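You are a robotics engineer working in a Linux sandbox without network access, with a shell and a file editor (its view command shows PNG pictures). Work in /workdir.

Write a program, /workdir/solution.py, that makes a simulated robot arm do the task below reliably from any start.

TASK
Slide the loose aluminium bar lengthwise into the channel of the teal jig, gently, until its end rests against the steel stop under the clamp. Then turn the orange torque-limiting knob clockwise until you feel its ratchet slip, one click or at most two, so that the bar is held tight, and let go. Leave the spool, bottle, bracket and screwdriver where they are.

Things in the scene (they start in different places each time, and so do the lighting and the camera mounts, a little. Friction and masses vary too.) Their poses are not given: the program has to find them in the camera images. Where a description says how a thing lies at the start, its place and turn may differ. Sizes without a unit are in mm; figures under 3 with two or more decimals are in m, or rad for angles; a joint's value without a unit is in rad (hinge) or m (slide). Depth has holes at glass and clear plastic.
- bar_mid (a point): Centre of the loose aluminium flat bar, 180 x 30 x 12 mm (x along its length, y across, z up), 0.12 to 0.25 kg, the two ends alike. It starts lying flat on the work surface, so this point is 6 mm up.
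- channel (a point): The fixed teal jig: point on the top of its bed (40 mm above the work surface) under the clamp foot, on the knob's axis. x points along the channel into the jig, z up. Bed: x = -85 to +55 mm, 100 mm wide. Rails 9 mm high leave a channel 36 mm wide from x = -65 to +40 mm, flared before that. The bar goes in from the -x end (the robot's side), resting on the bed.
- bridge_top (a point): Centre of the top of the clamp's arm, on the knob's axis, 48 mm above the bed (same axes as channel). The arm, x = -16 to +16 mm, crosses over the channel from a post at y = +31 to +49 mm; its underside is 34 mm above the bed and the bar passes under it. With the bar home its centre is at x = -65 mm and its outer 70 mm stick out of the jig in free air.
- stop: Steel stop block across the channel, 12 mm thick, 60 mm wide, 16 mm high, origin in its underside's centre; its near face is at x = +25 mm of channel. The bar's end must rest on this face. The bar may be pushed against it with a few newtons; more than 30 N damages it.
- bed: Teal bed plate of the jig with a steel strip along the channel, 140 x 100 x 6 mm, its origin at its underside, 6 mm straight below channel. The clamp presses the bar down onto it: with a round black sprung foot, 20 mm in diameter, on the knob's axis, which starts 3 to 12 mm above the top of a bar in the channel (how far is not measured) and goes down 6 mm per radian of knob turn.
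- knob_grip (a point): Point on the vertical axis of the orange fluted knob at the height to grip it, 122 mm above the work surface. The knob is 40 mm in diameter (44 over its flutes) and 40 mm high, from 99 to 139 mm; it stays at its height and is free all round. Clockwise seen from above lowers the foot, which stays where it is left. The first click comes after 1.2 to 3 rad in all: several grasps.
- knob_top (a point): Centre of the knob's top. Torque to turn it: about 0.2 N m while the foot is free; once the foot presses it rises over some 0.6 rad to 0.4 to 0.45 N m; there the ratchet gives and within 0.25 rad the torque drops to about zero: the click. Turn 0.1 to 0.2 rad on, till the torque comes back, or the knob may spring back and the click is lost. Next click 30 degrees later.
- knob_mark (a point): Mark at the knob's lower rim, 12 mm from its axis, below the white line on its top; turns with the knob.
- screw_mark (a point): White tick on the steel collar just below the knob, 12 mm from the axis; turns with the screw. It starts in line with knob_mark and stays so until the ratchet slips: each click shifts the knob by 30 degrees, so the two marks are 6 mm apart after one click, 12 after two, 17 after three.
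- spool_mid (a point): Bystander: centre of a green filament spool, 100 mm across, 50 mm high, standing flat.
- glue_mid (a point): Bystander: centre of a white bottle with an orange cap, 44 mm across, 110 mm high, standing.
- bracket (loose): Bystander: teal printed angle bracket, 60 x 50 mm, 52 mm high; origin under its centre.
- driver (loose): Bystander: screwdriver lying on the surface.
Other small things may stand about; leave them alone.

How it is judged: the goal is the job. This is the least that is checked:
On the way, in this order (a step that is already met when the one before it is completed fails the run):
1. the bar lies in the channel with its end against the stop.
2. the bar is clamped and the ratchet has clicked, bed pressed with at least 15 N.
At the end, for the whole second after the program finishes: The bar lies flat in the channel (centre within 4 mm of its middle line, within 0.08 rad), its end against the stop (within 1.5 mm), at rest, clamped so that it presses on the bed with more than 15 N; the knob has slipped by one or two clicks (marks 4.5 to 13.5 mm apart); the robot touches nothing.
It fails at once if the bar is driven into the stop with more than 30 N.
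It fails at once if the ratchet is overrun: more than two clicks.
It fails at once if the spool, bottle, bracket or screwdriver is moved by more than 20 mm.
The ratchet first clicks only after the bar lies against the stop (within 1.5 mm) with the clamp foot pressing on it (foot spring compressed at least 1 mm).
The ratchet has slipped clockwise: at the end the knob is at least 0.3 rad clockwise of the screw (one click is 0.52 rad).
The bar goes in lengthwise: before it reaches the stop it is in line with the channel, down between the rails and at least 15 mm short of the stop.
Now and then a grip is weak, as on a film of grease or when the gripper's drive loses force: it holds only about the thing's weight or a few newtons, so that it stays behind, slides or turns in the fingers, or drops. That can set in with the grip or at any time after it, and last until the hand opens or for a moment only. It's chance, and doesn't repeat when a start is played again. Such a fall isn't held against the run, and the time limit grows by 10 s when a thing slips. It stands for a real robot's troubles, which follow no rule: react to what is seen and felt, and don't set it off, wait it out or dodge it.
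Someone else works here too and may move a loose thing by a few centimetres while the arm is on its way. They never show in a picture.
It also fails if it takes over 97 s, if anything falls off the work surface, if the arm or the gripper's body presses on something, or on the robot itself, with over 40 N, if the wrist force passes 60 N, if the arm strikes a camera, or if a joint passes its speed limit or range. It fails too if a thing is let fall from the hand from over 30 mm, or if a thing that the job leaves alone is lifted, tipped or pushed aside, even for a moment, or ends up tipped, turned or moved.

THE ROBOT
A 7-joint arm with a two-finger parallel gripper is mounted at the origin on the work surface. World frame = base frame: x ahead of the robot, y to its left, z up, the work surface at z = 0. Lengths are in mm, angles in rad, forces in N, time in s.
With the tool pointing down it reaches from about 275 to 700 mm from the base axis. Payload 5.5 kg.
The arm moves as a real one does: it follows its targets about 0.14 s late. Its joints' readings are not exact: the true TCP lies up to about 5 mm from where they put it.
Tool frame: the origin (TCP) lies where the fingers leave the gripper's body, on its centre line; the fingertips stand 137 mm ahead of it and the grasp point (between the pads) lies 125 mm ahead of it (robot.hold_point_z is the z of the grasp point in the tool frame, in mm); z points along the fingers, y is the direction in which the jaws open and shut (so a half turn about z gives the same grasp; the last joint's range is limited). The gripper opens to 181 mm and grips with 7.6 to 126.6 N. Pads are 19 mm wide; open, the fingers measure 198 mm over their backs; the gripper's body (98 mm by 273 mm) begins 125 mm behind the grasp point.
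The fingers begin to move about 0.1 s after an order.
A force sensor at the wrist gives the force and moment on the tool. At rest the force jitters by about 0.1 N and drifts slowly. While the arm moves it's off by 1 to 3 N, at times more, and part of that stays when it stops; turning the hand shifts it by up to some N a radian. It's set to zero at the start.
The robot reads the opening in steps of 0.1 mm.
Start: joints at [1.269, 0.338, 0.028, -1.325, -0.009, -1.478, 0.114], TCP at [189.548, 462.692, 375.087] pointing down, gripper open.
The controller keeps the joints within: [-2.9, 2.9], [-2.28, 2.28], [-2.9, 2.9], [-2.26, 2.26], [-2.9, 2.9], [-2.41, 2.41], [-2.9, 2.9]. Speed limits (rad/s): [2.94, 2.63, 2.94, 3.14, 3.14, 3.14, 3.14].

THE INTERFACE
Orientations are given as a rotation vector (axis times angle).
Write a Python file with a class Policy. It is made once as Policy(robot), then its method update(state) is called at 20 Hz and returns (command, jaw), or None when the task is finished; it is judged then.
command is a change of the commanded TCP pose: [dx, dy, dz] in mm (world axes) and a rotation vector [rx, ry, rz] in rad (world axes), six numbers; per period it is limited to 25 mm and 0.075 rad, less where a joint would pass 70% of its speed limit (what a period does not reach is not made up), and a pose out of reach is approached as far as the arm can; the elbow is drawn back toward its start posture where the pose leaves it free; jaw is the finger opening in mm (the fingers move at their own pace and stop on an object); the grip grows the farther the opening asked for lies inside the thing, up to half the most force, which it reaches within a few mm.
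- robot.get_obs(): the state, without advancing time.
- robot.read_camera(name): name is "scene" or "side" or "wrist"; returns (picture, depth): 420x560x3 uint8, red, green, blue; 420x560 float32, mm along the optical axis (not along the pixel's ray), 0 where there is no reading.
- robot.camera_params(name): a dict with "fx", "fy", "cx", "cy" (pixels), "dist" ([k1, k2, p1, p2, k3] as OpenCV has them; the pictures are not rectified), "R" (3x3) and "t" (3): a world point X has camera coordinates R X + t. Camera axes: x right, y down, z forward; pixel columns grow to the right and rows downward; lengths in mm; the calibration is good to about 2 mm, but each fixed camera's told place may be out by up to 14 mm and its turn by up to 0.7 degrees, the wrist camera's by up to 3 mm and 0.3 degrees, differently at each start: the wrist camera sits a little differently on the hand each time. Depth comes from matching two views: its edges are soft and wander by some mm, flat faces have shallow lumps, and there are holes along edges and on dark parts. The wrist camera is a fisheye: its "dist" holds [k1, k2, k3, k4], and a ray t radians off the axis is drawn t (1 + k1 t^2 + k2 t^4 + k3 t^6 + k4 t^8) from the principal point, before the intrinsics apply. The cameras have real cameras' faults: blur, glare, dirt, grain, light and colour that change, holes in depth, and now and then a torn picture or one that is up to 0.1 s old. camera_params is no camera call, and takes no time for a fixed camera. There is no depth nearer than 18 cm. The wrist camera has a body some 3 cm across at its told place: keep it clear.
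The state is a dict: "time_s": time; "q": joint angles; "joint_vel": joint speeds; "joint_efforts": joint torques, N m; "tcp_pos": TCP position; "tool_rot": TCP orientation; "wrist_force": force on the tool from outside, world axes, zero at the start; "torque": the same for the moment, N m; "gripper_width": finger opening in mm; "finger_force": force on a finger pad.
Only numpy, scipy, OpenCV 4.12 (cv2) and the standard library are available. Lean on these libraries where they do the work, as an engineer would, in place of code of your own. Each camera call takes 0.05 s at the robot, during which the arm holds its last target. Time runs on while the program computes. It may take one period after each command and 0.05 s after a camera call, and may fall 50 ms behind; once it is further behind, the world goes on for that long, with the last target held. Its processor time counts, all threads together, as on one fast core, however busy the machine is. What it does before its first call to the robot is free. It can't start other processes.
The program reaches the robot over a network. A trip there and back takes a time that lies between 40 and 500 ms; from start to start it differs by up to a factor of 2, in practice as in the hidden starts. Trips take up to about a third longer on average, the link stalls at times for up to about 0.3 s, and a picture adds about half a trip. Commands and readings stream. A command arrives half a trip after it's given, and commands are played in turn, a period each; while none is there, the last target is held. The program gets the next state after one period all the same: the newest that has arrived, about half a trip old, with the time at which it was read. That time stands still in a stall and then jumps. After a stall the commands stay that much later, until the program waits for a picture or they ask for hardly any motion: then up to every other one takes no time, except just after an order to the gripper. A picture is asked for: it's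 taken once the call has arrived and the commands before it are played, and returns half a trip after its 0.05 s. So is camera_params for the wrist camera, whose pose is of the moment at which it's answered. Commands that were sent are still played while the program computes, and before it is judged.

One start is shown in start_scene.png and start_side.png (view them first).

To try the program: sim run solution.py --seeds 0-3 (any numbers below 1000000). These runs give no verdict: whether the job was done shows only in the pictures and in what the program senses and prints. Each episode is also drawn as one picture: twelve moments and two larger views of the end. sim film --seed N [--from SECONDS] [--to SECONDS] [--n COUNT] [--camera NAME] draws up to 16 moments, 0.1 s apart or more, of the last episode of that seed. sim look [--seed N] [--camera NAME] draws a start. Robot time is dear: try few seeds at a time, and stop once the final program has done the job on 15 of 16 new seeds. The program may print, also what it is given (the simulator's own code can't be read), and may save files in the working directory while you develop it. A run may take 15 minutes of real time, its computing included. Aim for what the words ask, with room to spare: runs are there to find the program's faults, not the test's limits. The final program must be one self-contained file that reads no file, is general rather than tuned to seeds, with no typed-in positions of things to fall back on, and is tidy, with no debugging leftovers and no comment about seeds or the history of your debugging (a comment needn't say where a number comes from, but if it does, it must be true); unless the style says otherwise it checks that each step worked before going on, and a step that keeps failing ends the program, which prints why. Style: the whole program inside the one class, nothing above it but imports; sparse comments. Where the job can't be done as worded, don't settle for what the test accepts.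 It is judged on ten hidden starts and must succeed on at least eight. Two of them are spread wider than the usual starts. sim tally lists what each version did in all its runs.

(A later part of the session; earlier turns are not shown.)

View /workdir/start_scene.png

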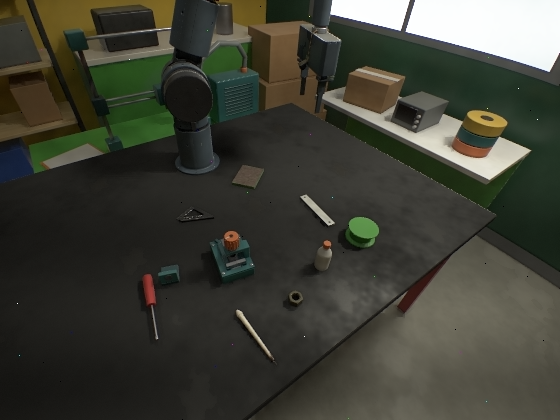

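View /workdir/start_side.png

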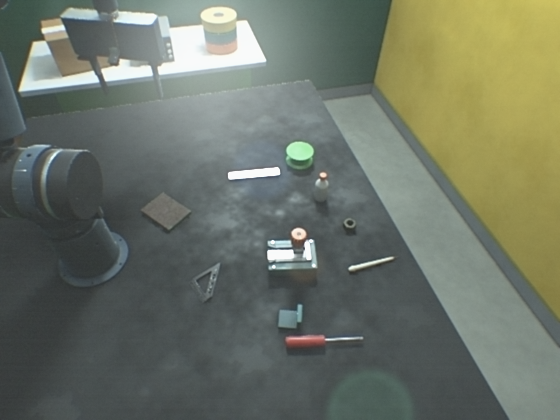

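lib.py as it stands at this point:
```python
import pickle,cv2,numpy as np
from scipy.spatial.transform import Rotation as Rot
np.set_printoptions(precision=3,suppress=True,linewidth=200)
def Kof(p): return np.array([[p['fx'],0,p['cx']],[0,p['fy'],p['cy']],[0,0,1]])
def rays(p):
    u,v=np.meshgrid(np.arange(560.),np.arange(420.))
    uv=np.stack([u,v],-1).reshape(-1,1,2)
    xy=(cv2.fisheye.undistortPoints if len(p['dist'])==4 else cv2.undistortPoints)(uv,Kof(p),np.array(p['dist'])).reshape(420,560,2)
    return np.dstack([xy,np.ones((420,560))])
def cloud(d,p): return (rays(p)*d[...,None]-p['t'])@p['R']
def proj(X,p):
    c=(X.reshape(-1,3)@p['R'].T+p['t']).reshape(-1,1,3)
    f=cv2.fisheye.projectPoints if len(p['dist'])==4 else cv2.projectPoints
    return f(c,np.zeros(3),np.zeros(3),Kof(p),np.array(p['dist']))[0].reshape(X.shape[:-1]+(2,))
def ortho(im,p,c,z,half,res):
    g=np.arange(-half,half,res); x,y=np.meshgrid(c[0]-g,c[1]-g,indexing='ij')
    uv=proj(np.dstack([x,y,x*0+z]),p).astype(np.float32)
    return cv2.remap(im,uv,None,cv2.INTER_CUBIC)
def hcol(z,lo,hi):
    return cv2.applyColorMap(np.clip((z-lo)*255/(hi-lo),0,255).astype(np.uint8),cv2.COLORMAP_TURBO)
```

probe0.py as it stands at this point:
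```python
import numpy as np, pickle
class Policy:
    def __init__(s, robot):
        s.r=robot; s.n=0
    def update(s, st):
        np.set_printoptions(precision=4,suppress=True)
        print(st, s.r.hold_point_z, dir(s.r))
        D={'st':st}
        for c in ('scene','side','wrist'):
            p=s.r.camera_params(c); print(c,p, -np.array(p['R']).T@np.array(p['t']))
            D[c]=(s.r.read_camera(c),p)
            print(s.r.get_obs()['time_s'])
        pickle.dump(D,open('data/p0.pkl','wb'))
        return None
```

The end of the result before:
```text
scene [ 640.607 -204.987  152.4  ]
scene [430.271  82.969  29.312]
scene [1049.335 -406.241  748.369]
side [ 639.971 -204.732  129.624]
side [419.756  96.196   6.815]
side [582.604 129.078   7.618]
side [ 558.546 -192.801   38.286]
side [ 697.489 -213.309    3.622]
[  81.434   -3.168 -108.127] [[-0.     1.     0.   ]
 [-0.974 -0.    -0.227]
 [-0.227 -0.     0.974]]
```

```bash
cd /workdir; cat > probe1.py <<'E'
import numpy as np, pickle
from scipy.spatial.transform import Rotation as Rot
class Policy:
    def __init__(s, robot):
        s.r=robot; s.g=None; s.log=[]; s.shots=[]; s.jaw=181
    def update(s, st):
        s.st=st
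        if s.g is None:
            s.p=np.array(st['tcp_pos']); s.R=Rot.from_rotvec(st['tool_rot']); s.g=s.run()
        o=next(s.g,None)
        s.log.append((st,s.p.copy(),s.R.as_rotvec(),s.jaw))
        if o is None: pickle.dump((s.log,s.shots),open('data/p1.pkl','wb'))
        return o
    def cmd(s,p,R):
        c=np.r_[p-s.p,(R*s.R.inv()).as_rotvec()]; s.p=np.array(p,float); s.R=R
        return c,s.jaw
    def move(s,p,yaw,v=250,w=0.9):
        p=np.array(p,float); R=Rot.from_euler('z',yaw)*Rot.from_euler('x',np.pi)
        p0,R0=s.p,s.R; rv=(R*R0.inv()).as_rotvec()
        n=int(max(1.5*np.linalg.norm(p-p0)/v,1.5*np.linalg.norm(rv)/w,0.3)*20)
        for i in range(1,n+1):
            u=i/n; u=u*u*(3-2*u)
            yield s.cmd(p0+u*(p-p0),Rot.from_rotvec(u*rv)*R0)
    def wait(s,n):
        for i in range(n): yield s.cmd(s.p,s.R)
    def shot(s,c='wrist'):
        yield from s.wait(8)
        im=s.r.read_camera(c); p=s.r.camera_params(c); s.shots.append((im,p,s.r.get_obs()))
        print(s.r.get_obs()['time_s'], s.r.get_obs()['tcp_pos']-s.p)
    def run(s):
        s.jaw=70
        yield from s.move([520,-190,330],0); yield from s.shot()
        yield from s.move([520,-195,225],0); yield from s.shot()
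        yield from s.move([520,-195,310],0)
        yield from s.move([636,-204,310],0); yield from s.shot()
        yield from s.move([636,-204,310],1.2); yield from s.shot()
        yield from s.move([460,100,310],0.2); yield from s.shot()
        yield from s.move([460,100,190],0.2); yield from s.shot()
        s.jaw=30
        yield from s.move([400,0,190],0.2); yield from s.shot()
        yield from s.move([400,0,147],0.2); yield from s.wait(15)
        f0=s.st['wrist_force'][2]
        while s.st['wrist_force'][2]-f0<4 and s.p[2]>128:
            yield s.cmd(s.p-[0,0,0.1],s.R)
        yield from s.wait(15)
        yield from s.move([400,0,170],0.2); s.jaw=0; yield from s.wait(20); yield from s.shot()
E
sim run probe1.py --seeds 0
cat > v1.py <<'E'
from lib import *
log,sh=pickle.load(open('data/p1.pkl','rb'))
T=[]
for (im,d),p,st in sh:
    z=hcol(cloud(d,p)[...,2],-10,140); z[d==0]=0
    T.append(np.hstack([im[:280,:,::-1],z[:280]]))
cv2.imwrite('m.png',np.vstack(T[:4]));cv2.imwrite('m2.png',np.vstack(T[4:]))
for st,p,R,j in log[-150:-20:2]: print('%.2f'%st['time_s'],p[2].round(2),st['tcp_pos'],st['wrist_force'],st['torque'],st['gripper_width'])
E
python3 v1.py
```

View /workdir/m.png

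View /workdir/m2.png

```text
seed 0: ran (27.47 s, 0.1 s of it while the program computed)
  peaks (forces smoothed over 0.04 s; joint_speed as a share of its limit): {'wrist_N': 24.05, 'joint_speed': 0.34}
  printed:
    5.1333 [0.26433087 0.19575708 1.04372183]
    6.4583 [ 0.04160639  0.38070543 -0.65386291]
    8.3583 [-0.12889474  0.32914269 -0.74360279]
    11.0667 [-0.48913984 -0.65583552  2.50888467]
    13.925 [-0.00211329 -0.17212492  0.18516973]
    15.3583 [0.21270501 0.15289308 0.86389353]
    16.8417 [0.33183288 0.4136041  0.39338788]
    26.125 [0.30705537 0.10071321 0.46587014]
seed 0 drawn, picture: /workdir/pics/film_2_0.png
1 run
18.18 146.3 [399.547   0.752 146.931] [ 0.541 -0.554 -0.167] [-0.019 -0.014 -0.004] 30.012
18.27 146.1 [399.443   1.162 146.71 ] [-0.054 -0.34  -0.069] [-0.012  0.049 -0.012] 30.012
18.38 145.9 [399.672   1.597 146.418] [ 0.442 -0.329  0.227] [-0.014 -0.016 -0.01 ] 30.012
18.48 145.7 [399.578   1.328 146.249] [ 0.633 -0.42   0.017] [-0.009 -0.018 -0.007] 30.012
18.59 145.5 [399.422   0.503 146.17 ] [ 0.352 -0.403  0.335] [-0.019 -0.017 -0.009] 30.012
18.68 145.3 [399.41    0.306 146.076] [ 0.576 -0.333  0.178] [-0.011 -0.011 -0.007] 30.012
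18.80 145.1 [399.397   0.22  145.841] [ 0.44  -0.283 -0.224] [-0.012 -0.014 -0.003] 30.012
18.89 144.9 [399.388   0.153 145.661] [ 0.616 -0.265  0.175] [-0.011 -0.013 -0.   ] 30.012
18.99 144.7 [399.39    0.099 145.471] [ 0.472 -0.532  0.01 ] [-0.007 -0.014 -0.008] 30.012
19.09 144.5 [399.401   0.071 145.283] [ 0.467 -0.572 -0.082] [-0.018 -0.012 -0.013] 30.012
19.18 144.3 [399.415   0.062 145.129] [ 0.508 -0.192  0.056] [-0.014 -0.011 -0.003] 30.012
19.30 144.1 [399.44    0.055 144.894] [ 0.33  -0.357  0.088] [-0.005 -0.018 -0.008] 30.012
19.38 143.9 [399.458   0.048 144.735] [ 0.381 -0.163  0.142] [-0.007 -0.013 -0.008] 30.012
19.49 143.7 [399.483   0.049 144.531] [ 0.679 -0.534  0.083] [-0.011 -0.009 -0.009] 30.012
19.59 143.5 [399.506   0.05  144.341] [ 0.496 -0.253 -0.011] [-0.009 -0.014 -0.012] 30.012
19.69 143.3 [399.542   0.054 144.156] [ 0.653 -0.342  0.134] [-0.008 -0.013 -0.013] 30.012
19.79 143.1 [399.577   0.061 143.97 ] [ 0.241 -0.186  0.01 ] [-0.011  0.008 -0.005] 30.012
19.88 142.9 [400.204   0.143 144.042] [ 0.467 -0.25   0.13 ] [-0.004 -0.022 -0.004] 30.012
19.99 142.7 [400.378   0.171 143.902] [ 0.644 -0.23   0.132] [-0.008 -0.01  -0.009] 30.012
20.09 142.5 [400.418   0.175 143.72 ] [ 0.512 -0.261  0.159] [-0.003 -0.013 -0.006] 30.012
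20.18 142.3 [400.454   0.176 143.566] [ 0.732 -0.276  0.316] [-0.006 -0.001 -0.006] 30.012
20.29 142.1 [400.51    0.184 143.355] [ 0.507 -0.336  0.109] [-0.005 -0.001  0.001] 30.012
20.39 141.9 [400.547   0.19  143.171] [ 0.489 -0.396  0.255] [-0.01  -0.009 -0.01 ] 30.012
20.47 141.7 [400.585   0.196 143.037] [ 0.433 -0.489  0.078] [-0.01 -0.01  0.  ] 30.012
20.59 141.5 [400.651   0.204 142.814] [ 0.854 -0.435  0.036] [-0.014 -0.014 -0.014] 30.012
20.67 141.3 [400.681   0.207 142.675] [ 0.614 -0.216  0.009] [-0.013 -0.012 -0.005] 30.012
20.78 141.1 [400.745   0.218 142.47 ] [ 0.42  -0.397  0.037] [-0.012 -0.015 -0.012] 30.012
20.88 140.9 [400.801   0.225 142.289] [ 0.465 -0.398  0.229] [-0.002 -0.009 -0.007] 30.012
20.99 140.7 [400.858   0.232 142.099] [ 0.464 -0.295  0.114] [-0.006 -0.007 -0.002] 30.012
21.08 140.5 [400.913   0.243 141.936] [ 0.476 -0.461  0.033] [-0.016 -0.007 -0.007] 30.012
21.19 140.3 [400.972   0.251 141.743] [ 0.624 -0.386  0.251] [-0.008  0.    -0.007] 30.012
21.29 140.1 [401.032   0.257 141.568] [ 0.648 -0.18   0.027] [-0.007 -0.002 -0.004] 30.012
21.39 139.9 [401.096   0.267 141.393] [ 0.387 -0.314  0.266] [-0.006 -0.007  0.002] 30.012
21.47 139.7 [401.138   0.272 141.264] [ 0.295 -0.326 -0.001] [-0.    -0.    -0.003] 30.012
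21.59 139.5 [401.218   0.284 141.044] [ 0.495 -0.379  0.04 ] [-0.003 -0.009 -0.009] 30.012
21.69 139.3 [401.284   0.292 140.87 ] [ 0.401 -0.16   0.263] [-0.005 -0.004 -0.004] 30.012
21.79 139.1 [401.35    0.302 140.697] [ 0.554 -0.055  0.117] [-0.006 -0.006  0.   ] 30.012
21.88 138.9 [400.758   0.223 140.288] [ 0.359 -0.537 -0.133] [-0.008  0.003 -0.004] 30.012
21.99 138.7 [400.237   0.142 139.846] [ 0.515 -0.379  0.168] [-0.008 -0.006 -0.004] 30.012
22.09 138.5 [400.241   0.145 139.641] [ 0.482 -0.24   0.244] [-0.004 -0.009 -0.002] 30.012
22.15 138.3 [400.222   0.147 139.518] [ 0.266 -0.145  0.032] [-0.008 -0.008 -0.004] 30.012
22.15 138.1 [400.222   0.147 139.518] [ 0.266 -0.145  0.032] [-0.008 -0.008 -0.004] 30.012
22.38 137.9 [400.132   0.127 139.033] [ 0.523 -0.29   0.141] [-0.006 -0.005 -0.009] 30.012
22.48 137.7 [400.112   0.126 138.924] [ 0.489 -0.421  0.162] [-0.008 -0.003 -0.005] 30.012
22.59 137.5 [400.163   0.15  138.715] [ 0.547 -0.22   0.423] [-0.006 -0.01  -0.001] 30.012
22.69 137.3 [400.117   0.127 138.391] [ 0.431 -0.301  0.158] [-0.    -0.011 -0.   ] 30.012
22.77 137.1 [400.091   0.117 138.157] [ 0.538 -0.39  -0.1  ] [-0.01  -0.008 -0.004] 30.012
22.87 136.9 [400.093   0.129 137.966] [ 0.887 -0.015  0.18 ] [-0.005 -0.011 -0.009] 30.012
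22.99 136.7 [400.114   0.131 137.743] [ 0.503 -0.096  0.126] [-0.009 -0.018 -0.008] 30.012
23.09 136.5 [400.113   0.132 137.549] [ 0.615 -0.338  0.083] [-0.004 -0.01  -0.006] 30.012
23.19 136.4 [400.12    0.124 137.41 ] [-0.389  0.401  8.868] [ 0.2    0.252 -0.009] 30.012
23.29 136.4 [400.129   0.119 137.365] [-1.421  1.089 14.205] [ 0.327  0.569 -0.008] 30.012
23.39 136.4 [400.135   0.111 137.317] [-2.571  1.54  19.951] [ 0.473  0.834 -0.009] 30.012
23.48 136.4 [400.128   0.11  137.296] [-2.595  1.608 22.055] [ 0.527  0.899 -0.005] 30.012
23.59 136.4 [400.124   0.111 137.296] [-2.538  1.586 22.265] [ 0.521  0.89  -0.004] 30.012
23.69 136.4 [400.115   0.114 137.291] [-2.631  1.547 22.684] [ 0.54   0.862 -0.006] 30.012
23.78 136.4 [400.108   0.107 137.286] [-2.329  1.732 23.17 ] [ 0.552  0.82  -0.   ] 30.012
23.90 136.4 [400.102   0.109 137.284] [-2.24   1.905 23.456] [ 0.575  0.771 -0.006] 30.012
23.99 145.11 [400.098   0.109 137.283] [-2.159  1.835 23.737] [ 0.589  0.726 -0.006] 30.012
24.06 161.29 [400.093   0.107 137.28 ] [-2.07   1.807 23.894] [ 0.596  0.696 -0.004] 30.012
24.06 170.0 [400.093   0.107 137.28 ] [-2.07   1.807 23.894] [ 0.596  0.696 -0.004] 30.012
24.06 170.0 [400.093   0.107 137.28 ] [-2.07   1.807 23.894] [ 0.596  0.696 -0.004] 30.012
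24.39 170.0 [395.703  -0.034 140.707] [ 0.096 -0.435 -0.324] [-0.032  0.011 -0.006] 30.012
24.48 170.0 [395.783   0.485 145.352] [-0.125 -0.075 -2.067] [ 0.029  0.012 -0.002] 30.012
24.59 170.0 [397.887   0.593 158.787] [ 0.625 -0.067  1.225] [ 0.002 -0.011 -0.001] 30.012
```

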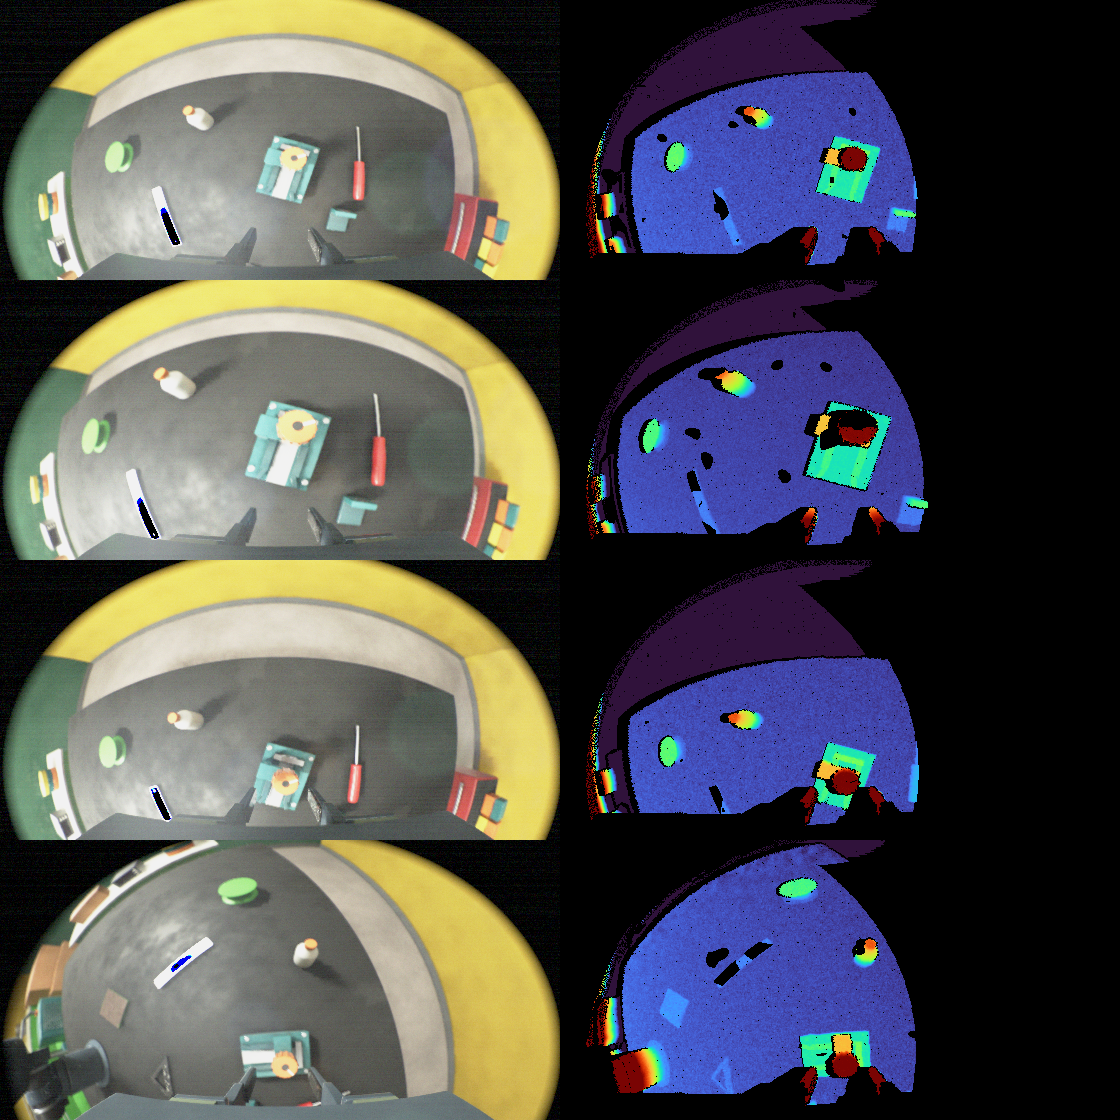

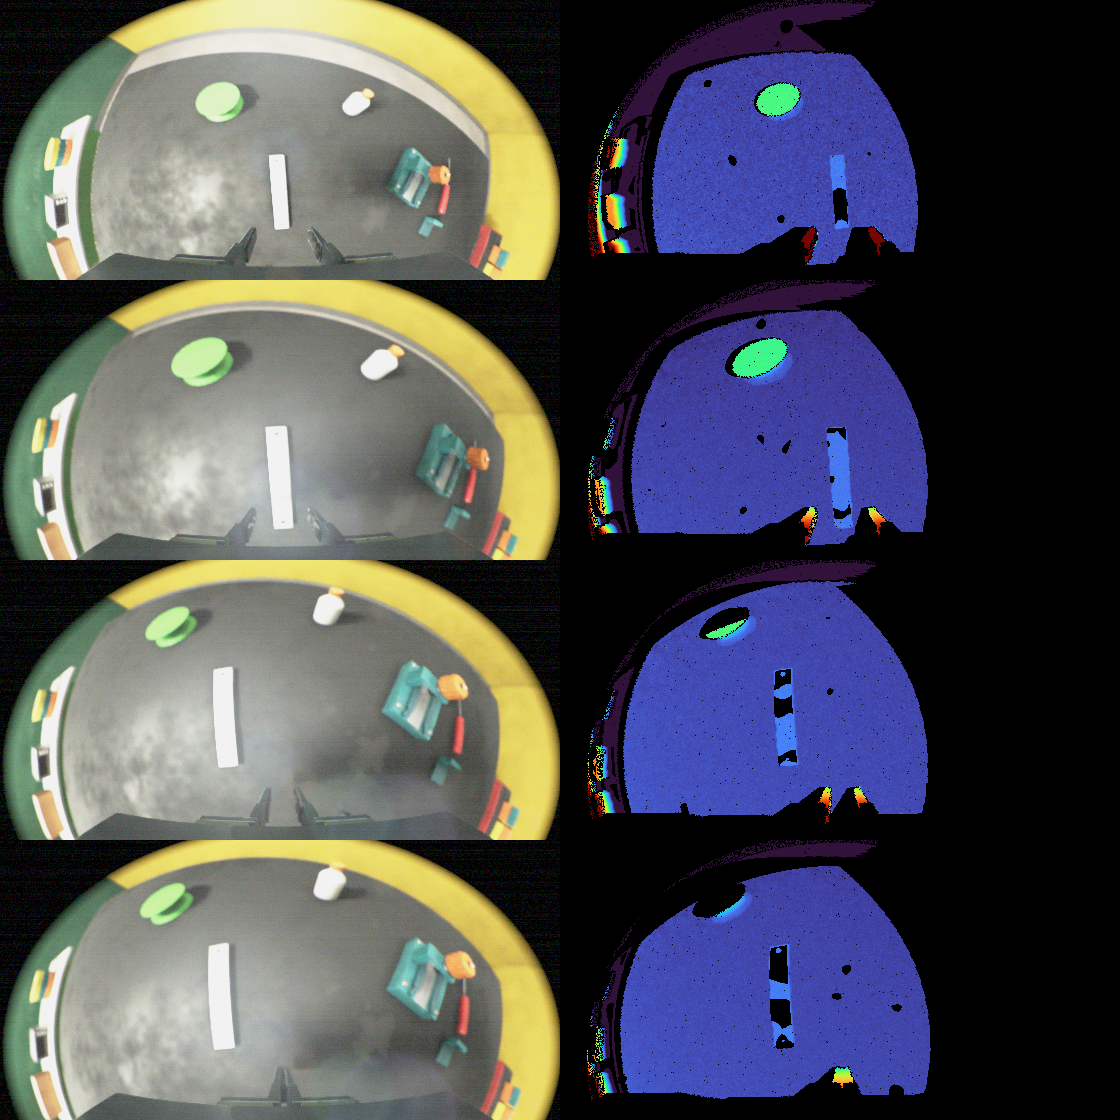

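```bash
cd /workdir; cat > v2.py <<'E'
from lib import *
log,sh=pickle.load(open('data/p1.pkl','rb'))
T=[];U=[]
for (im,d),p,st in sh[:4]:
    T.append(np.hstack([ortho(im,p,(625,-200),z,100,0.5)[...,::-1] for z in (40,139)]))
    X=cloud(d,p)[d>0]; H=np.zeros((400,400,3),np.uint8); X=X[np.argsort(X[:,2])]
    c=hcol(X[:,2:3],-10,140)[:,0]
    for x,k in zip(X,c):
        i,j=int((725-x[0])*2),int((-100-x[1])*2)
        if 0<=i<400 and 0<=j<400: H[i:i+3,j:j+3]=k
    T[-1]=np.hstack([T[-1],H])
cv2.imwrite('m.png',np.vstack(T))
for (im,d),p,st in sh:
    X=cloud(d,p)[d>0]; c=-p['R'].T@p['t']
    Y=X[(abs(X[:,2])<8)&(np.hypot(*(X-c)[:,:2].T)<220)]
    A=np.c_[Y[:,:2]-c[:2],np.ones(len(Y))]; w=np.linalg.lstsq(A,Y[:,2],rcond=None)[0]
    K=X[(abs(X[:,2]-139)<5)&(np.hypot(X[:,0]-640,X[:,1]+204)<35)]
    B=X[(abs(X[:,2]-40)<5)&(np.hypot(X[:,0]-625,X[:,1]+204)<80)]
    print(c,w*[1000,1000,1],(A@w-Y[:,2]).std().round(2),len(K) and (K.mean(0),np.median(K[:,2])),len(B) and np.median(B[:,2]))
E
python3 v2.py
```

View /workdir/m.png

```text
[ 601.582 -186.624  439.298] [-5.279  4.437  1.922] 1.72 (array([ 634.59 , -208.2  ,  140.877]), np.float64(141.06217954547918)) 42.037116416680526
[ 601.552 -191.487  332.42 ] [-7.736  3.956 -0.209] 1.19 (array([ 628.094, -208.834,  138.531]), np.float64(138.69872803977623)) 40.09017092406076
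[ 717.4   -200.548  417.313] [-5.826  3.495  1.085] 1.57 (array([ 640.184, -208.877,  140.572]), np.float64(140.82203059668092)) 41.718904422311724
[ 661.893 -127.408  420.594] [-9.582 -1.04   1.26 ] 1.56 (array([ 639.674, -208.707,  140.638]), np.float64(140.88916550587805)) 41.942492960408394
[539.134 119.072 418.348] [-4.569  1.648  1.109] 1.62 0 0
[539.2   119.347 299.15 ] [-6.606  1.219  0.025] 1.2 0 0
[479.379  19.733 298.613] [-4.427  2.879  1.665] 1.03 0 0
[479.36   19.356 278.692] [-5.587  3.117  1.13 ] 0.97 0 0
```

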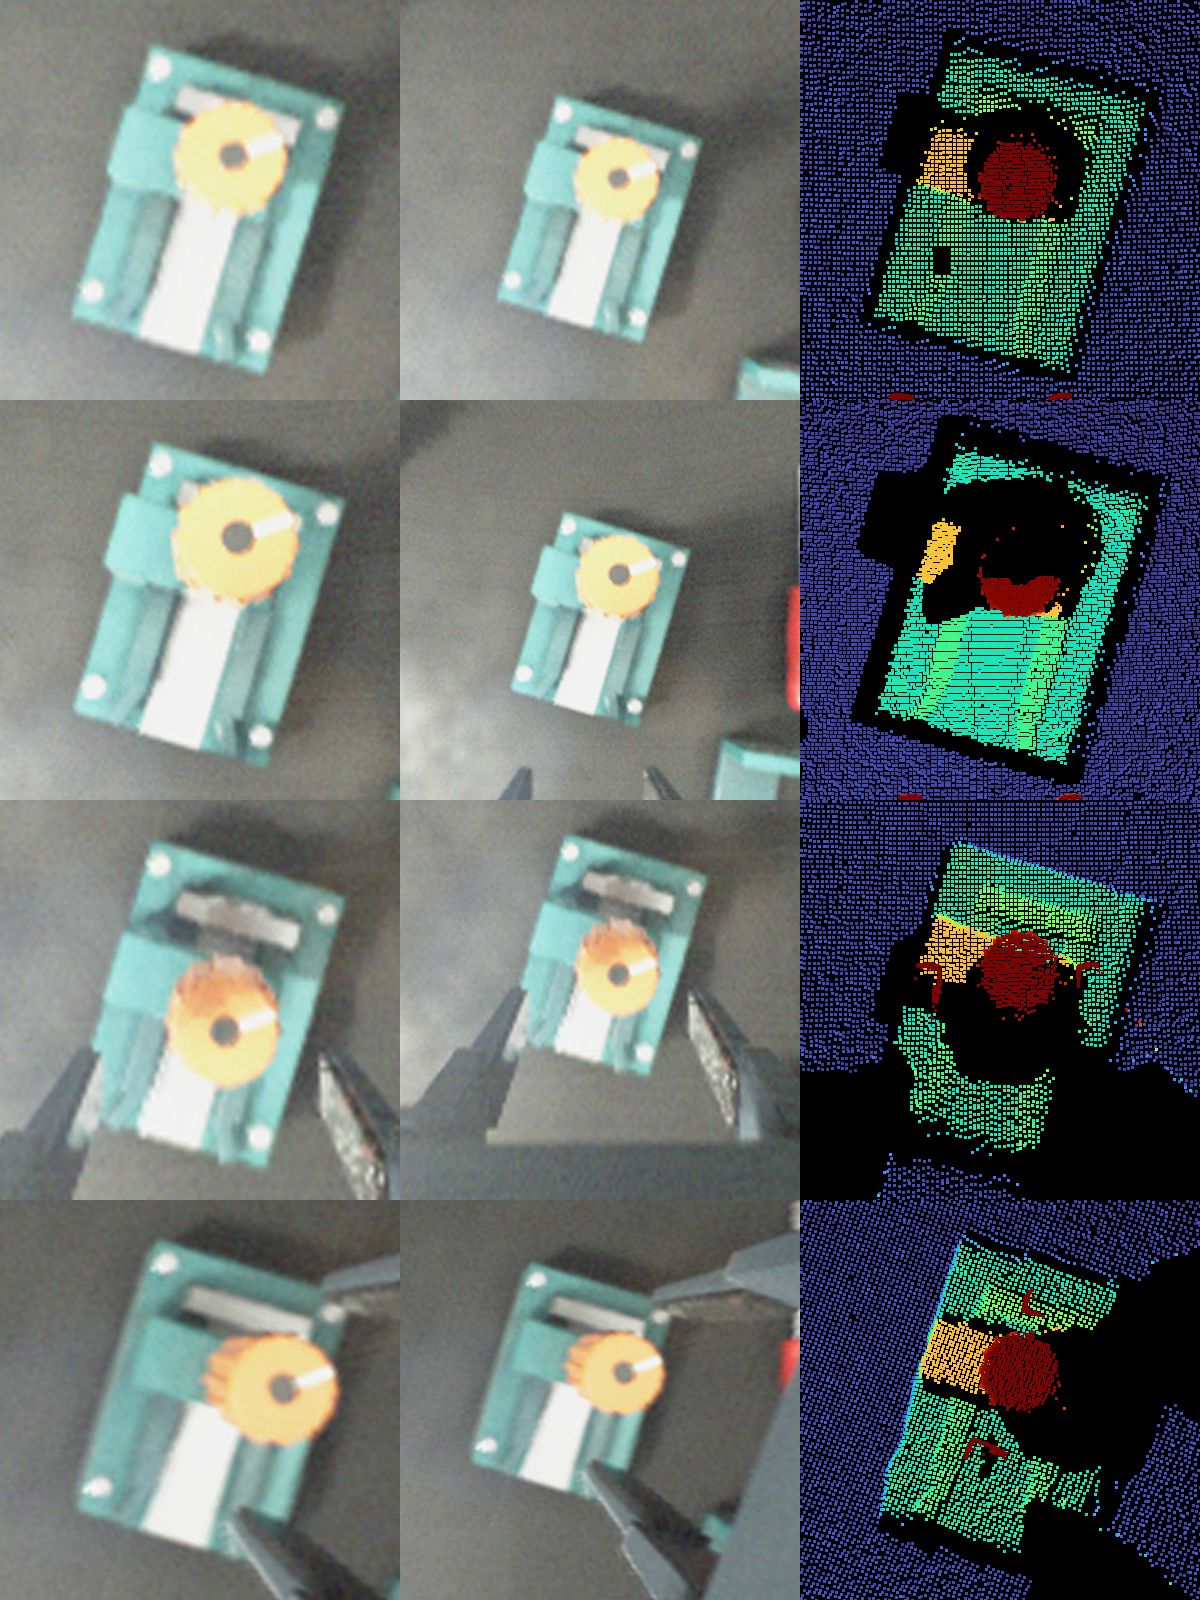

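```bash
cd /workdir; cat > probe0.py <<'E'
import numpy as np, pickle, glob
class Policy:
    def __init__(s, robot):
        s.r=robot
    def update(s, st):
        D={'st':st}
        for c in ('scene','side'):
            D[c]=(s.r.read_camera(c),s.r.camera_params(c))
        import time
        pickle.dump(D,open('data/f_%d.pkl'%time.time_ns(),'wb'))
        return None
E
sim run probe0.py --seeds 1-14 | grep ran; cp data/p0.pkl data/f_0.pkl
cat > v3.py <<'E'
from lib import *
import glob
T=[]
for f in sorted(glob.glob('data/f_*.pkl')):
    D=pickle.load(open(f,'rb')); r=[]
    for c in ('scene','side'):
        (im,d),p=D[c]; r.append(ortho(im,p,(520,0),12,450,3)[...,::-1])
    T.append(np.hstack(r))
cv2.imwrite('m.png',np.vstack([np.hstack(T[i:i+3]) for i in range(0,15,3)]))
E
python3 v3.py
```

View /workdir/m.png

```text
seed 1: ran (1.64 s)
seed 2: ran (1.78 s)
seed 3: ran (1.6 s)
seed 4: ran (1.57 s)
seed 5: ran (1.81 s, 0.1 s of it while the program computed)
seed 6: ran (1.59 s)
seed 7: ran (1.69 s, 0.09 s of it while the program computed)
seed 8: ran (1.91 s, 0.17 s of it while the program computed)
seed 9: ran (1.63 s)
seed 10: ran (1.79 s, 0.11 s of it while the program computed)
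seed 11: ran (1.67 s, 0.06 s of it while the program computed)
seed 12: ran (1.59 s)
seed 13: ran (1.65 s)
seed 14: ran (1.67 s)
```

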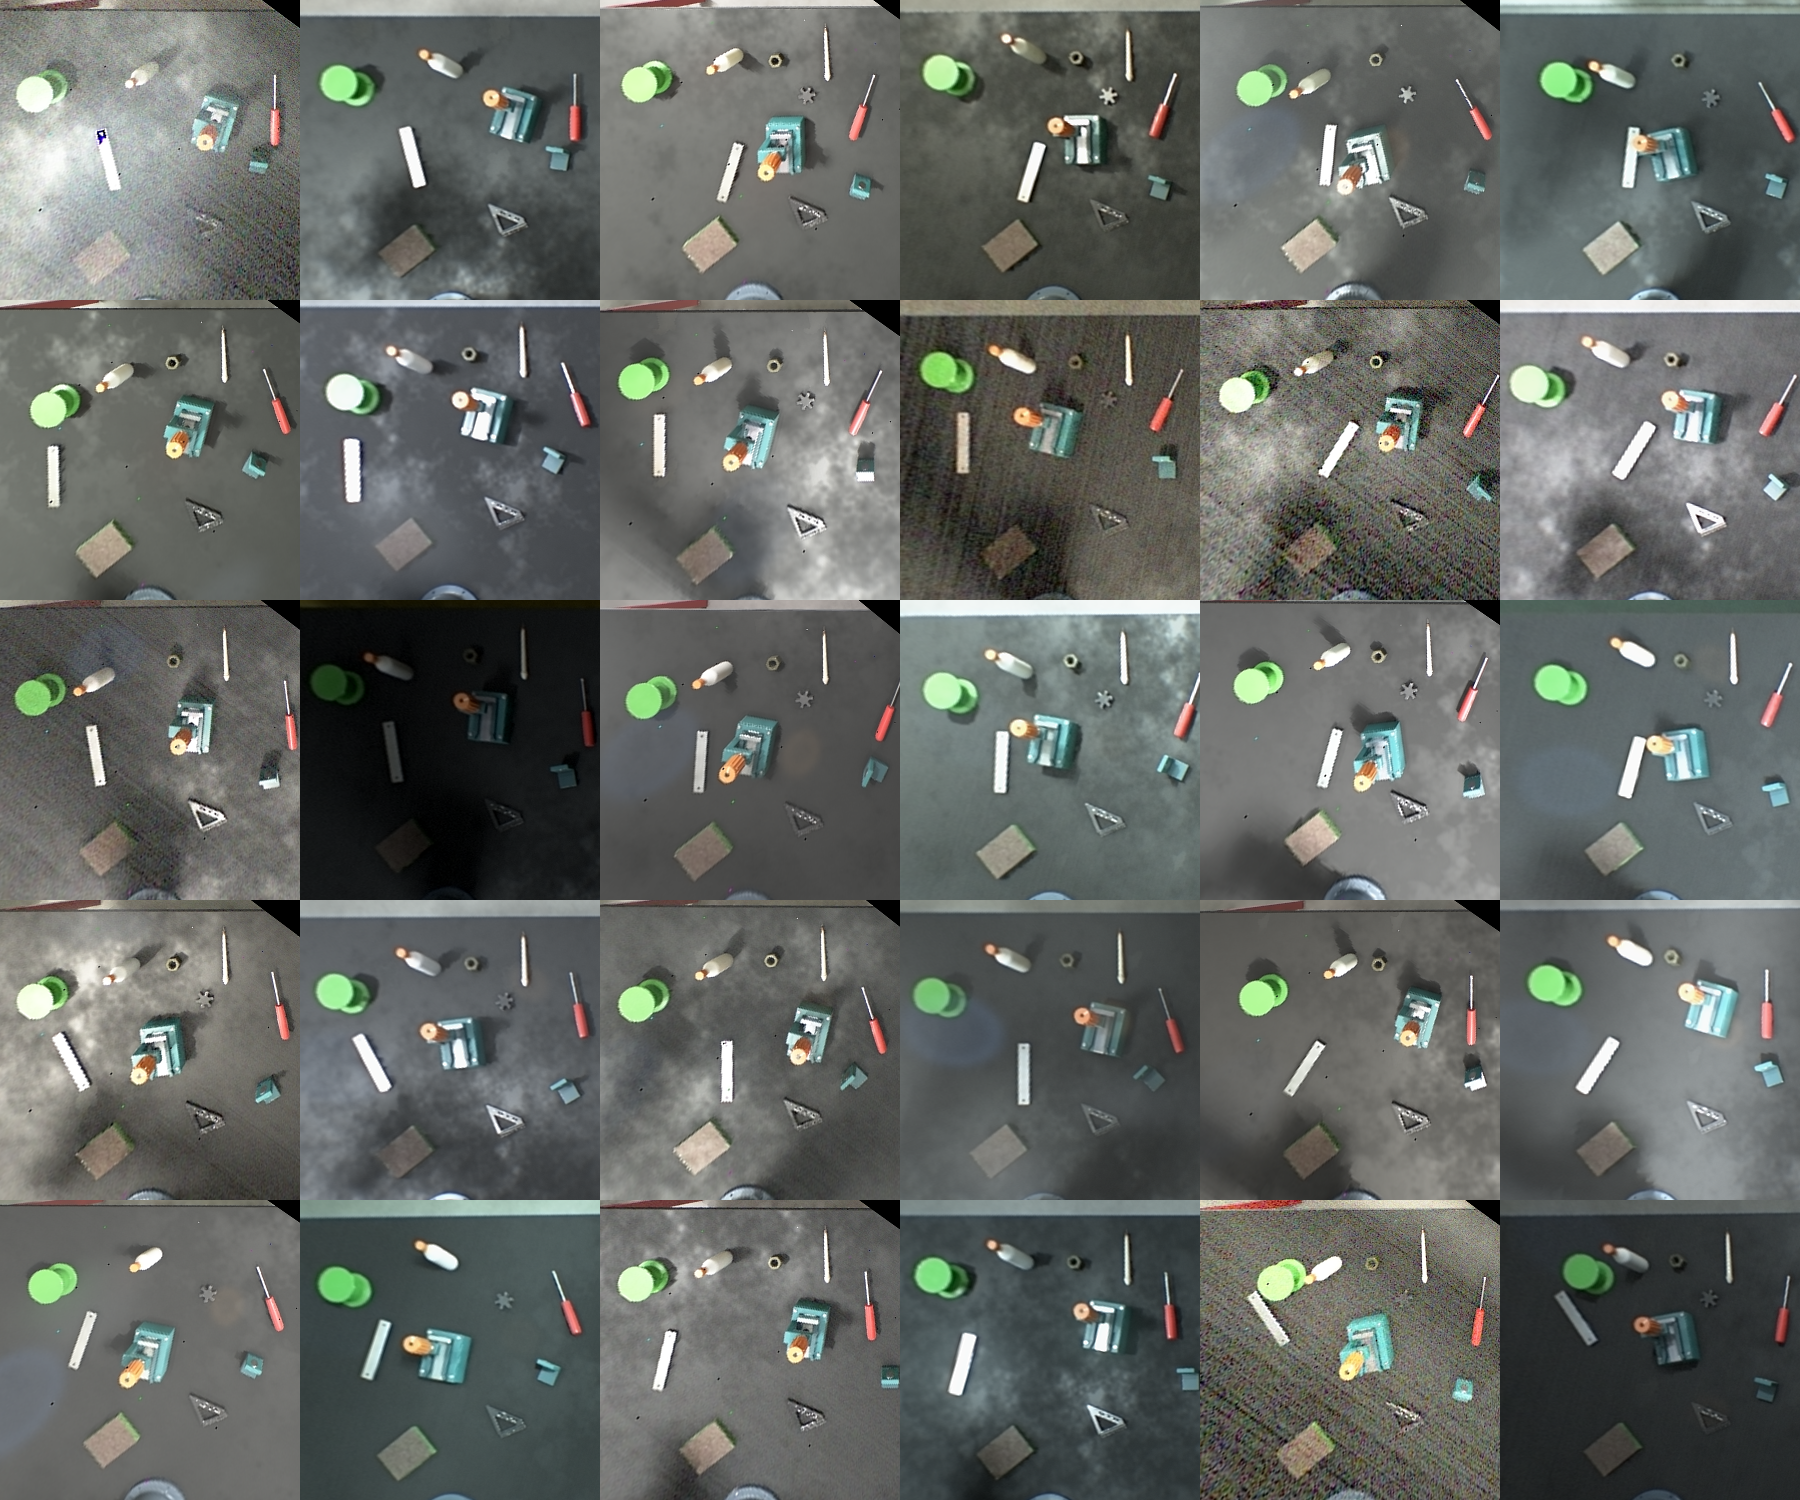

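```bash
cd /workdir; cat > k.py <<'E'
from lib import *
from scipy.optimize import least_squares
log,sh=pickle.load(open('data/p1.pkl','rb'))
Q=np.array([l[0]['q'] for l in log]);P=np.array([l[0]['tcp_pos'] for l in log]);RR=Rot.from_rotvec([l[0]['tool_rot'] for l in log])
import itertools
def fk(q,L,sg):
    R=Rot.identity(len(q));p=np.zeros((len(q),3))
    for i,(ax,s) in enumerate(zip('zyzyzyz',sg)):
        if i in(1,3,5): p=p+R.apply([L[4+i//2],0,L[i//2]])
        R=R*Rot.from_euler(ax,s*q[:,i:i+1])
    return p+R.apply([0,0,L[3]]),R
for sg in [(1,1,1,-1,1,-1,1),(1,1,1,-1,1,1,1)]:
    r=least_squares(lambda L:(fk(Q,L,sg)[0]-P).ravel(),[300,400,400,200,0,0,0]);print(sg,r.x,np.std(r.fun))
print(Q[::40])
for i in range(55,190,2):
    st,p,R,j=log[i];print(i,'%.2f'%st['time_s'],p,st['tcp_pos']-p,st['wrist_force'],st['torque'],st['gripper_width'],abs(st['joint_vel']).max().round(3))
E
python3 k.py
```

```text
(1, 1, 1, -1, 1, -1, 1) [-977.054  545.26   385.343 -911.685 -133.482   50.853   -1.9  ] 26.602269861794298
(1, 1, 1, -1, 1, 1, 1) [-177.934  531.014  487.467 -158.234 -180.253    1.332 -265.072] 25.043526702889533
[[ 1.269  0.339  0.028 -1.326 -0.009 -1.479  0.114]
 [ 1.003  0.145 -0.241 -1.634  0.035 -1.365 -0.009]
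 [-0.029  0.494 -0.285 -1.264  0.138 -1.397 -0.365]
 [-0.197  0.595 -0.109 -1.384  0.066 -1.166 -0.312]
 [-0.297  0.767  0.171 -0.777 -0.118 -1.597 -0.328]
 [-0.358  0.732  0.309 -0.851 -0.202 -1.583 -1.318]
 [ 0.341  0.314 -0.019 -1.553  0.006 -1.276  0.114]
 [ 0.268  0.35  -0.118 -1.902  0.05  -0.896 -0.077]
 [ 0.24   0.409 -0.133 -1.977  0.078 -0.76  -0.141]
 [ 0.246  0.42  -0.144 -1.976  0.086 -0.75  -0.148]
 [ 0.249  0.429 -0.148 -1.979  0.091 -0.739 -0.153]
 [ 0.255  0.414 -0.155 -1.97   0.092 -0.773 -0.152]]
55 2.71 [424.     -0.486 342.967] [-38.054  65.298   4.47 ] [ 0.2    0.341 -0.54 ] [-0.006 -0.02  -0.006] 70.02799999999999 0.622
57 2.78 [434.299 -20.817 341.576] [-40.178  69.342   4.778] [ 1.277 -0.083 -1.142] [-0.011 -0.015  0.003] 70.02799999999999 0.63
59 2.90 [444.249 -40.458 340.232] [-37.307  64.092   4.477] [ 0.719 -0.659  0.241] [-0.009 -0.008 -0.003] 70.02799999999999 0.63
61 2.99 [453.8   -59.315 338.942] [-36.649  63.604   4.547] [ 0.262 -0.83  -0.044] [ 0.009 -0.011 -0.003] 70.02799999999999 0.622
63 3.08 [462.906 -77.291 337.712] [-35.708  61.58    4.789] [0.902 0.717 0.412] [ 0.013 -0.011 -0.005] 70.02799999999999 0.608
65 3.20 [471.519 -94.292 336.548] [-33.132  53.35    4.913] [ 0.018 -1.077 -0.037] [-0.054  0.005  0.002] 70.02799999999999 0.583
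67 3.30 [ 479.588 -110.223  335.458] [-31.787  50.294   4.816] [ 0.584 -0.654 -0.258] [-0.015 -0.009  0.   ] 70.02799999999999 0.553
69 3.40 [ 487.068 -124.989  334.448] [-30.17   47.147   4.636] [ 0.153 -0.689  0.343] [-0.016 -0.002 -0.002] 70.02799999999999 0.521
71 3.49 [ 493.909 -138.494  333.524] [-29.155  44.837   4.562] [ 0.6    0.023 -0.392] [-0.018 -0.008 -0.009] 70.02799999999999 0.49
73 3.60 [ 500.064 -150.643  332.693] [-26.582  39.404   4.294] [ 0.043 -0.387 -0.723] [-0.029 -0.012 -0.005] 70.02799999999999 0.449
75 3.70 [ 505.483 -161.342  331.961] [-24.506  35.124   4.052] [ 0.488 -0.784  0.17 ] [-0.034 -0.013 -0.008] 70.02799999999999 0.411
77 3.80 [ 510.119 -170.495  331.335] [-22.178  30.839   3.714] [ 0.753 -0.8    0.218] [-0.034 -0.007  0.002] 70.02799999999999 0.371
79 3.91 [ 513.924 -178.006  330.821] [-19.052  25.696   3.183] [ 0.95  -0.417 -0.379] [-0.03  -0.01   0.001] 70.02799999999999 0.328
81 4.00 [ 516.85  -183.782  330.425] [-16.679  22.345   2.727] [ 0.084  0.287 -0.435] [ 0.028 -0.027 -0.007] 70.02799999999999 0.291
83 4.10 [ 518.848 -187.726  330.156] [-13.065  17.275   2.629] [ 0.481 -1.162  0.125] [-0.064  0.005 -0.006] 70.02799999999999 0.247
85 4.20 [ 519.87  -189.743  330.018] [-8.352 12.608  1.862] [ 0.996 -0.779  0.334] [-0.024 -0.036 -0.003] 70.02799999999999 0.203
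87 4.30 [ 520. -190.  330.] [-4.562  7.448  0.803] [ 0.787 -0.663  0.039] [-0.04 -0.03 -0.01] 70.02799999999999 0.163
89 4.38 [ 520. -190.  330.] [-2.599  4.193  0.374] [ 0.423 -0.381 -0.045] [-0.041 -0.022 -0.009] 70.02799999999999 0.133
91 4.49 [ 520. -190.  330.] [-0.76   1.117  0.231] [ 0.514 -0.411 -0.183] [-0.034 -0.02  -0.006] 70.02799999999999 0.111
93 4.60 [ 520. -190.  330.] [ 0.085  0.326 -0.48 ] [ 0.545 -0.33   0.003] [-0.021  0.004 -0.002] 70.02799999999999 0.102
95 4.71 [ 520.    -190.098  327.934] [1.119 0.338 0.882] [ 0.385 -0.483 -0.248] [-0.008 -0.012 -0.007] 70.02799999999999 0.096
97 5.22 [ 520.    -190.781  313.594] [ 0.036  0.994 17.246] [ 0.541 -0.504 -0.113] [-0.02  -0.011 -0.008] 70.02799999999999 0.004
99 5.33 [ 520.    -191.881  290.503] [-0.431  2.062 39.919] [-0.002 -0.434  0.462] [0.    0.049 0.002] 70.02799999999999 0.034
101 5.43 [ 520.    -193.119  264.497] [ 0.142  2.889 62.749] [ 0.522 -0.457  1.213] [-0.019 -0.012 -0.005] 70.02799999999999 0.23
103 5.52 [ 520.    -194.219  241.406] [ 0.863  3.582 77.919] [ 0.186 -0.873  2.326] [-0.002 -0.02  -0.006] 70.02799999999999 0.415
105 5.63 [ 520.    -194.902  227.066] [ 0.817  2.9   71.078] [-0.098 -0.059  1.244] [-0.001  0.003 -0.014] 70.02799999999999 0.586
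107 5.73 [ 520. -195.  225.] [ 0.341  1.338 48.553] [ 1.131 -0.912  0.868] [-0.013  0.002 -0.005] 70.02799999999999 0.589
109 5.83 [ 520. -195.  225.] [-0.411  0.086 25.086] [ 0.815 -1.046 -1.306] [-0.02  -0.008 -0.005] 70.02799999999999 0.456
111 5.92 [ 520. -195.  225.] [-1.095 -0.247 11.084] [ 0.712 -0.834 -1.521] [-0.026  0.009 -0.011] 70.02799999999999 0.257
113 6.03 [ 520. -195.  225.] [-0.688  0.138  3.613] [ 0.399 -0.303 -0.612] [-0.014  0.004 -0.008] 70.02799999999999 0.079
115 6.13 [ 520.   -195.    227.38] [ 0.502  0.528 -0.199] [ 0.433 -0.498  0.084] [-0.01  -0.018 -0.003] 70.02799999999999 0.057
117 6.57 [ 520.   -195.    243.36] [ -0.01    0.211 -19.025] [ 0.491 -0.671 -0.047] [-0.02  -0.009 -0.005] 70.02799999999999 0.003
119 6.68 [ 520.  -195.   267.5] [ -0.029   0.077 -43.023] [ 0.885 -0.364 -0.234] [ 0.003 -0.017 -0.012] 70.02799999999999 0.014
121 6.77 [ 520.   -195.    291.64] [ -1.116   0.081 -65.235] [ 1.496 -1.176 -1.912] [-0.074 -0.133 -0.013] 70.02799999999999 0.229
123 6.88 [ 520.   -195.    307.62] [ -4.09    1.207 -67.695] [ 0.237 -0.548 -1.355] [ 0.005  0.027 -0.004] 70.02799999999999 0.466
125 6.98 [ 521.954 -195.152  310.   ] [ -4.427   0.992 -44.675] [ 0.491 -0.372  0.396] [-0.018 -0.004 -0.006] 70.02799999999999 0.555
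127 7.09 [ 535.681 -196.217  310.   ] [-16.844   1.688 -20.999] [ 0.339 -0.195  1.382] [-0.017 -0.033  0.003] 70.02799999999999 0.416
129 7.18 [ 558.279 -197.97   310.   ] [-39.188   3.311  -7.885] [-0.051 -0.118  1.566] [-0.013  0.014 -0.003] 70.02799999999999 0.25
131 7.27 [ 584.679 -200.018  310.   ] [-63.978   5.083  -1.69 ] [-1.445  0.134 -1.338] [ 0.03   0.166 -0.003] 70.02799999999999 0.229
133 7.38 [ 609.812 -201.968  310.   ] [-77.331   5.71    4.669] [-1.231 -0.453  0.857] [-0.01   0.175 -0.01 ] 70.02799999999999 0.575
135 7.48 [ 628.608 -203.426  310.   ] [-75.943   5.61    6.254] [-0.511 -0.001  0.278] [-0.017  0.093 -0.005] 70.02799999999999 0.869
137 7.58 [ 636. -204.  310.] [-58.091   4.448   5.46 ] [ 1.015 -0.453 -0.314] [-0.008  0.    -0.001] 70.02799999999999 1.049
139 7.68 [ 636. -204.  310.] [-32.875   2.764   3.88 ] [ 0.43  -0.645  0.227] [-0.023 -0.091 -0.002] 70.02799999999999 1.047
141 7.79 [ 636. -204.  310.] [-11.404   1.598   1.422] [ 2.174 -0.332  0.187] [-0.038 -0.177 -0.007] 70.02799999999999 0.72
143 7.88 [ 636. -204.  310.] [-2.276  1.403 -1.129] [ 2.045 -0.438 -0.122] [-0.014 -0.176 -0.008] 70.02799999999999 0.25
145 7.97 [ 636. -204.  310.] [-0.866  0.999 -1.284] [ 0.683 -0.358 -0.704] [-0.005 -0.042 -0.006] 70.02799999999999 0.058
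147 8.41 [ 636. -204.  310.] [-0.148  0.263 -0.584] [ 0.301 -0.59   0.057] [-0.015 -0.005 -0.01 ] 70.02799999999999 0.008
149 8.50 [ 636. -204.  310.] [-0.183  0.182 -0.112] [ 0.628 -0.338  0.052] [-0.015 -0.008 -0.003] 70.02799999999999 0.007
151 8.60 [ 636. -204.  310.] [-0.179  0.051  0.238] [ 0.431 -0.425 -0.002] [-0.011 -0.004 -0.004] 70.02799999999999 0.018
153 8.71 [ 636. -204.  310.] [ 0.248 -0.138  0.751] [ 0.438 -0.811  0.079] [-0.018 -0.001 -0.008] 70.02799999999999 0.183
155 8.81 [ 636. -204.  310.] [ 1.05  -0.179  1.69 ] [ 0.533 -0.412 -0.302] [-0.009  0.002 -0.006] 70.02799999999999 0.275
157 8.90 [ 636. -204.  310.] [ 1.86  -0.425  2.884] [ 0.29  -0.631 -0.362] [-0.012  0.01  -0.011] 70.02799999999999 0.391
159 9.01 [ 636. -204.  310.] [ 2.248 -0.711  3.738] [ 0.49  -0.453  0.276] [-0.02  -0.003 -0.002] 70.02799999999999 0.527
161 9.10 [ 636. -204.  310.] [ 1.978 -0.658  3.61 ] [ 0.152 -0.303 -0.177] [-0.006  0.006 -0.009] 70.02799999999999 0.621
163 9.22 [ 636. -204.  310.] [ 1.737 -0.611  3.553] [ 0.199 -0.794 -0.271] [-0.009 -0.001 -0.008] 70.02799999999999 0.719
165 9.31 [ 636. -204.  310.] [ 1.576 -0.598  3.571] [ 0.376 -0.687 -0.307] [-0.012  0.004 -0.001] 70.02799999999999 0.778
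167 9.41 [ 636. -204.  310.] [ 1.395 -0.591  3.588] [ 0.091 -0.24   0.431] [-0.018  0.009 -0.012] 70.02799999999999 0.825
169 9.45 [ 636. -204.  310.] [ 1.326 -0.588  3.597] [ 0.446 -0.148  0.169] [-0.007  0.005 -0.014] 70.02799999999999 0.837
171 9.61 [ 636. -204.  310.] [ 1.108 -0.535  3.607] [ 0.873 -0.535  0.486] [-0.02   0.012  0.012] 70.02799999999999 0.719
173 9.70 [ 636. -204.  310.] [ 1.06  -0.445  3.665] [ 0.427 -0.001 -0.051] [ 0.    -0.002 -0.007] 70.02799999999999 0.741
175 9.81 [ 636. -204.  310.] [ 0.866 -0.688  3.62 ] [ 0.146 -0.287  0.002] [-0.008  0.003 -0.002] 70.02799999999999 0.802
177 9.91 [ 636. -204.  310.] [ 0.813 -0.584  3.579] [ 0.006  0.181 -0.256] [ 0.001  0.006 -0.004] 70.02799999999999 0.789
179 10.00 [ 636. -204.  310.] [ 0.789 -0.521  3.613] [ 0.195  0.357 -0.297] [-0.001  0.01   0.005] 70.02799999999999 0.745
181 10.09 [ 636. -204.  310.] [ 0.75  -0.527  3.641] [0.277 0.069 0.094] [0.004 0.016 0.002] 70.02799999999999 0.679
183 10.21 [ 636. -204.  310.] [ 0.717 -0.533  3.654] [-0.246  0.231 -0.307] [0.002 0.02  0.005] 70.02799999999999 0.573
185 10.30 [ 636. -204.  310.] [ 0.712 -0.525  3.655] [ 0.118 -0.196  0.144] [0.001 0.013 0.009] 70.02799999999999 0.471
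187 10.41 [ 636. -204.  310.] [ 0.721 -0.498  3.656] [-0.323  0.219 -0.007] [0.001 0.016 0.005] 70.02799999999999 0.331
189 10.51 [ 636. -204.  310.] [ 0.793 -0.443  3.407] [0.164 0.021 0.148] [0.005 0.001 0.008] 70.02799999999999 0.187
```

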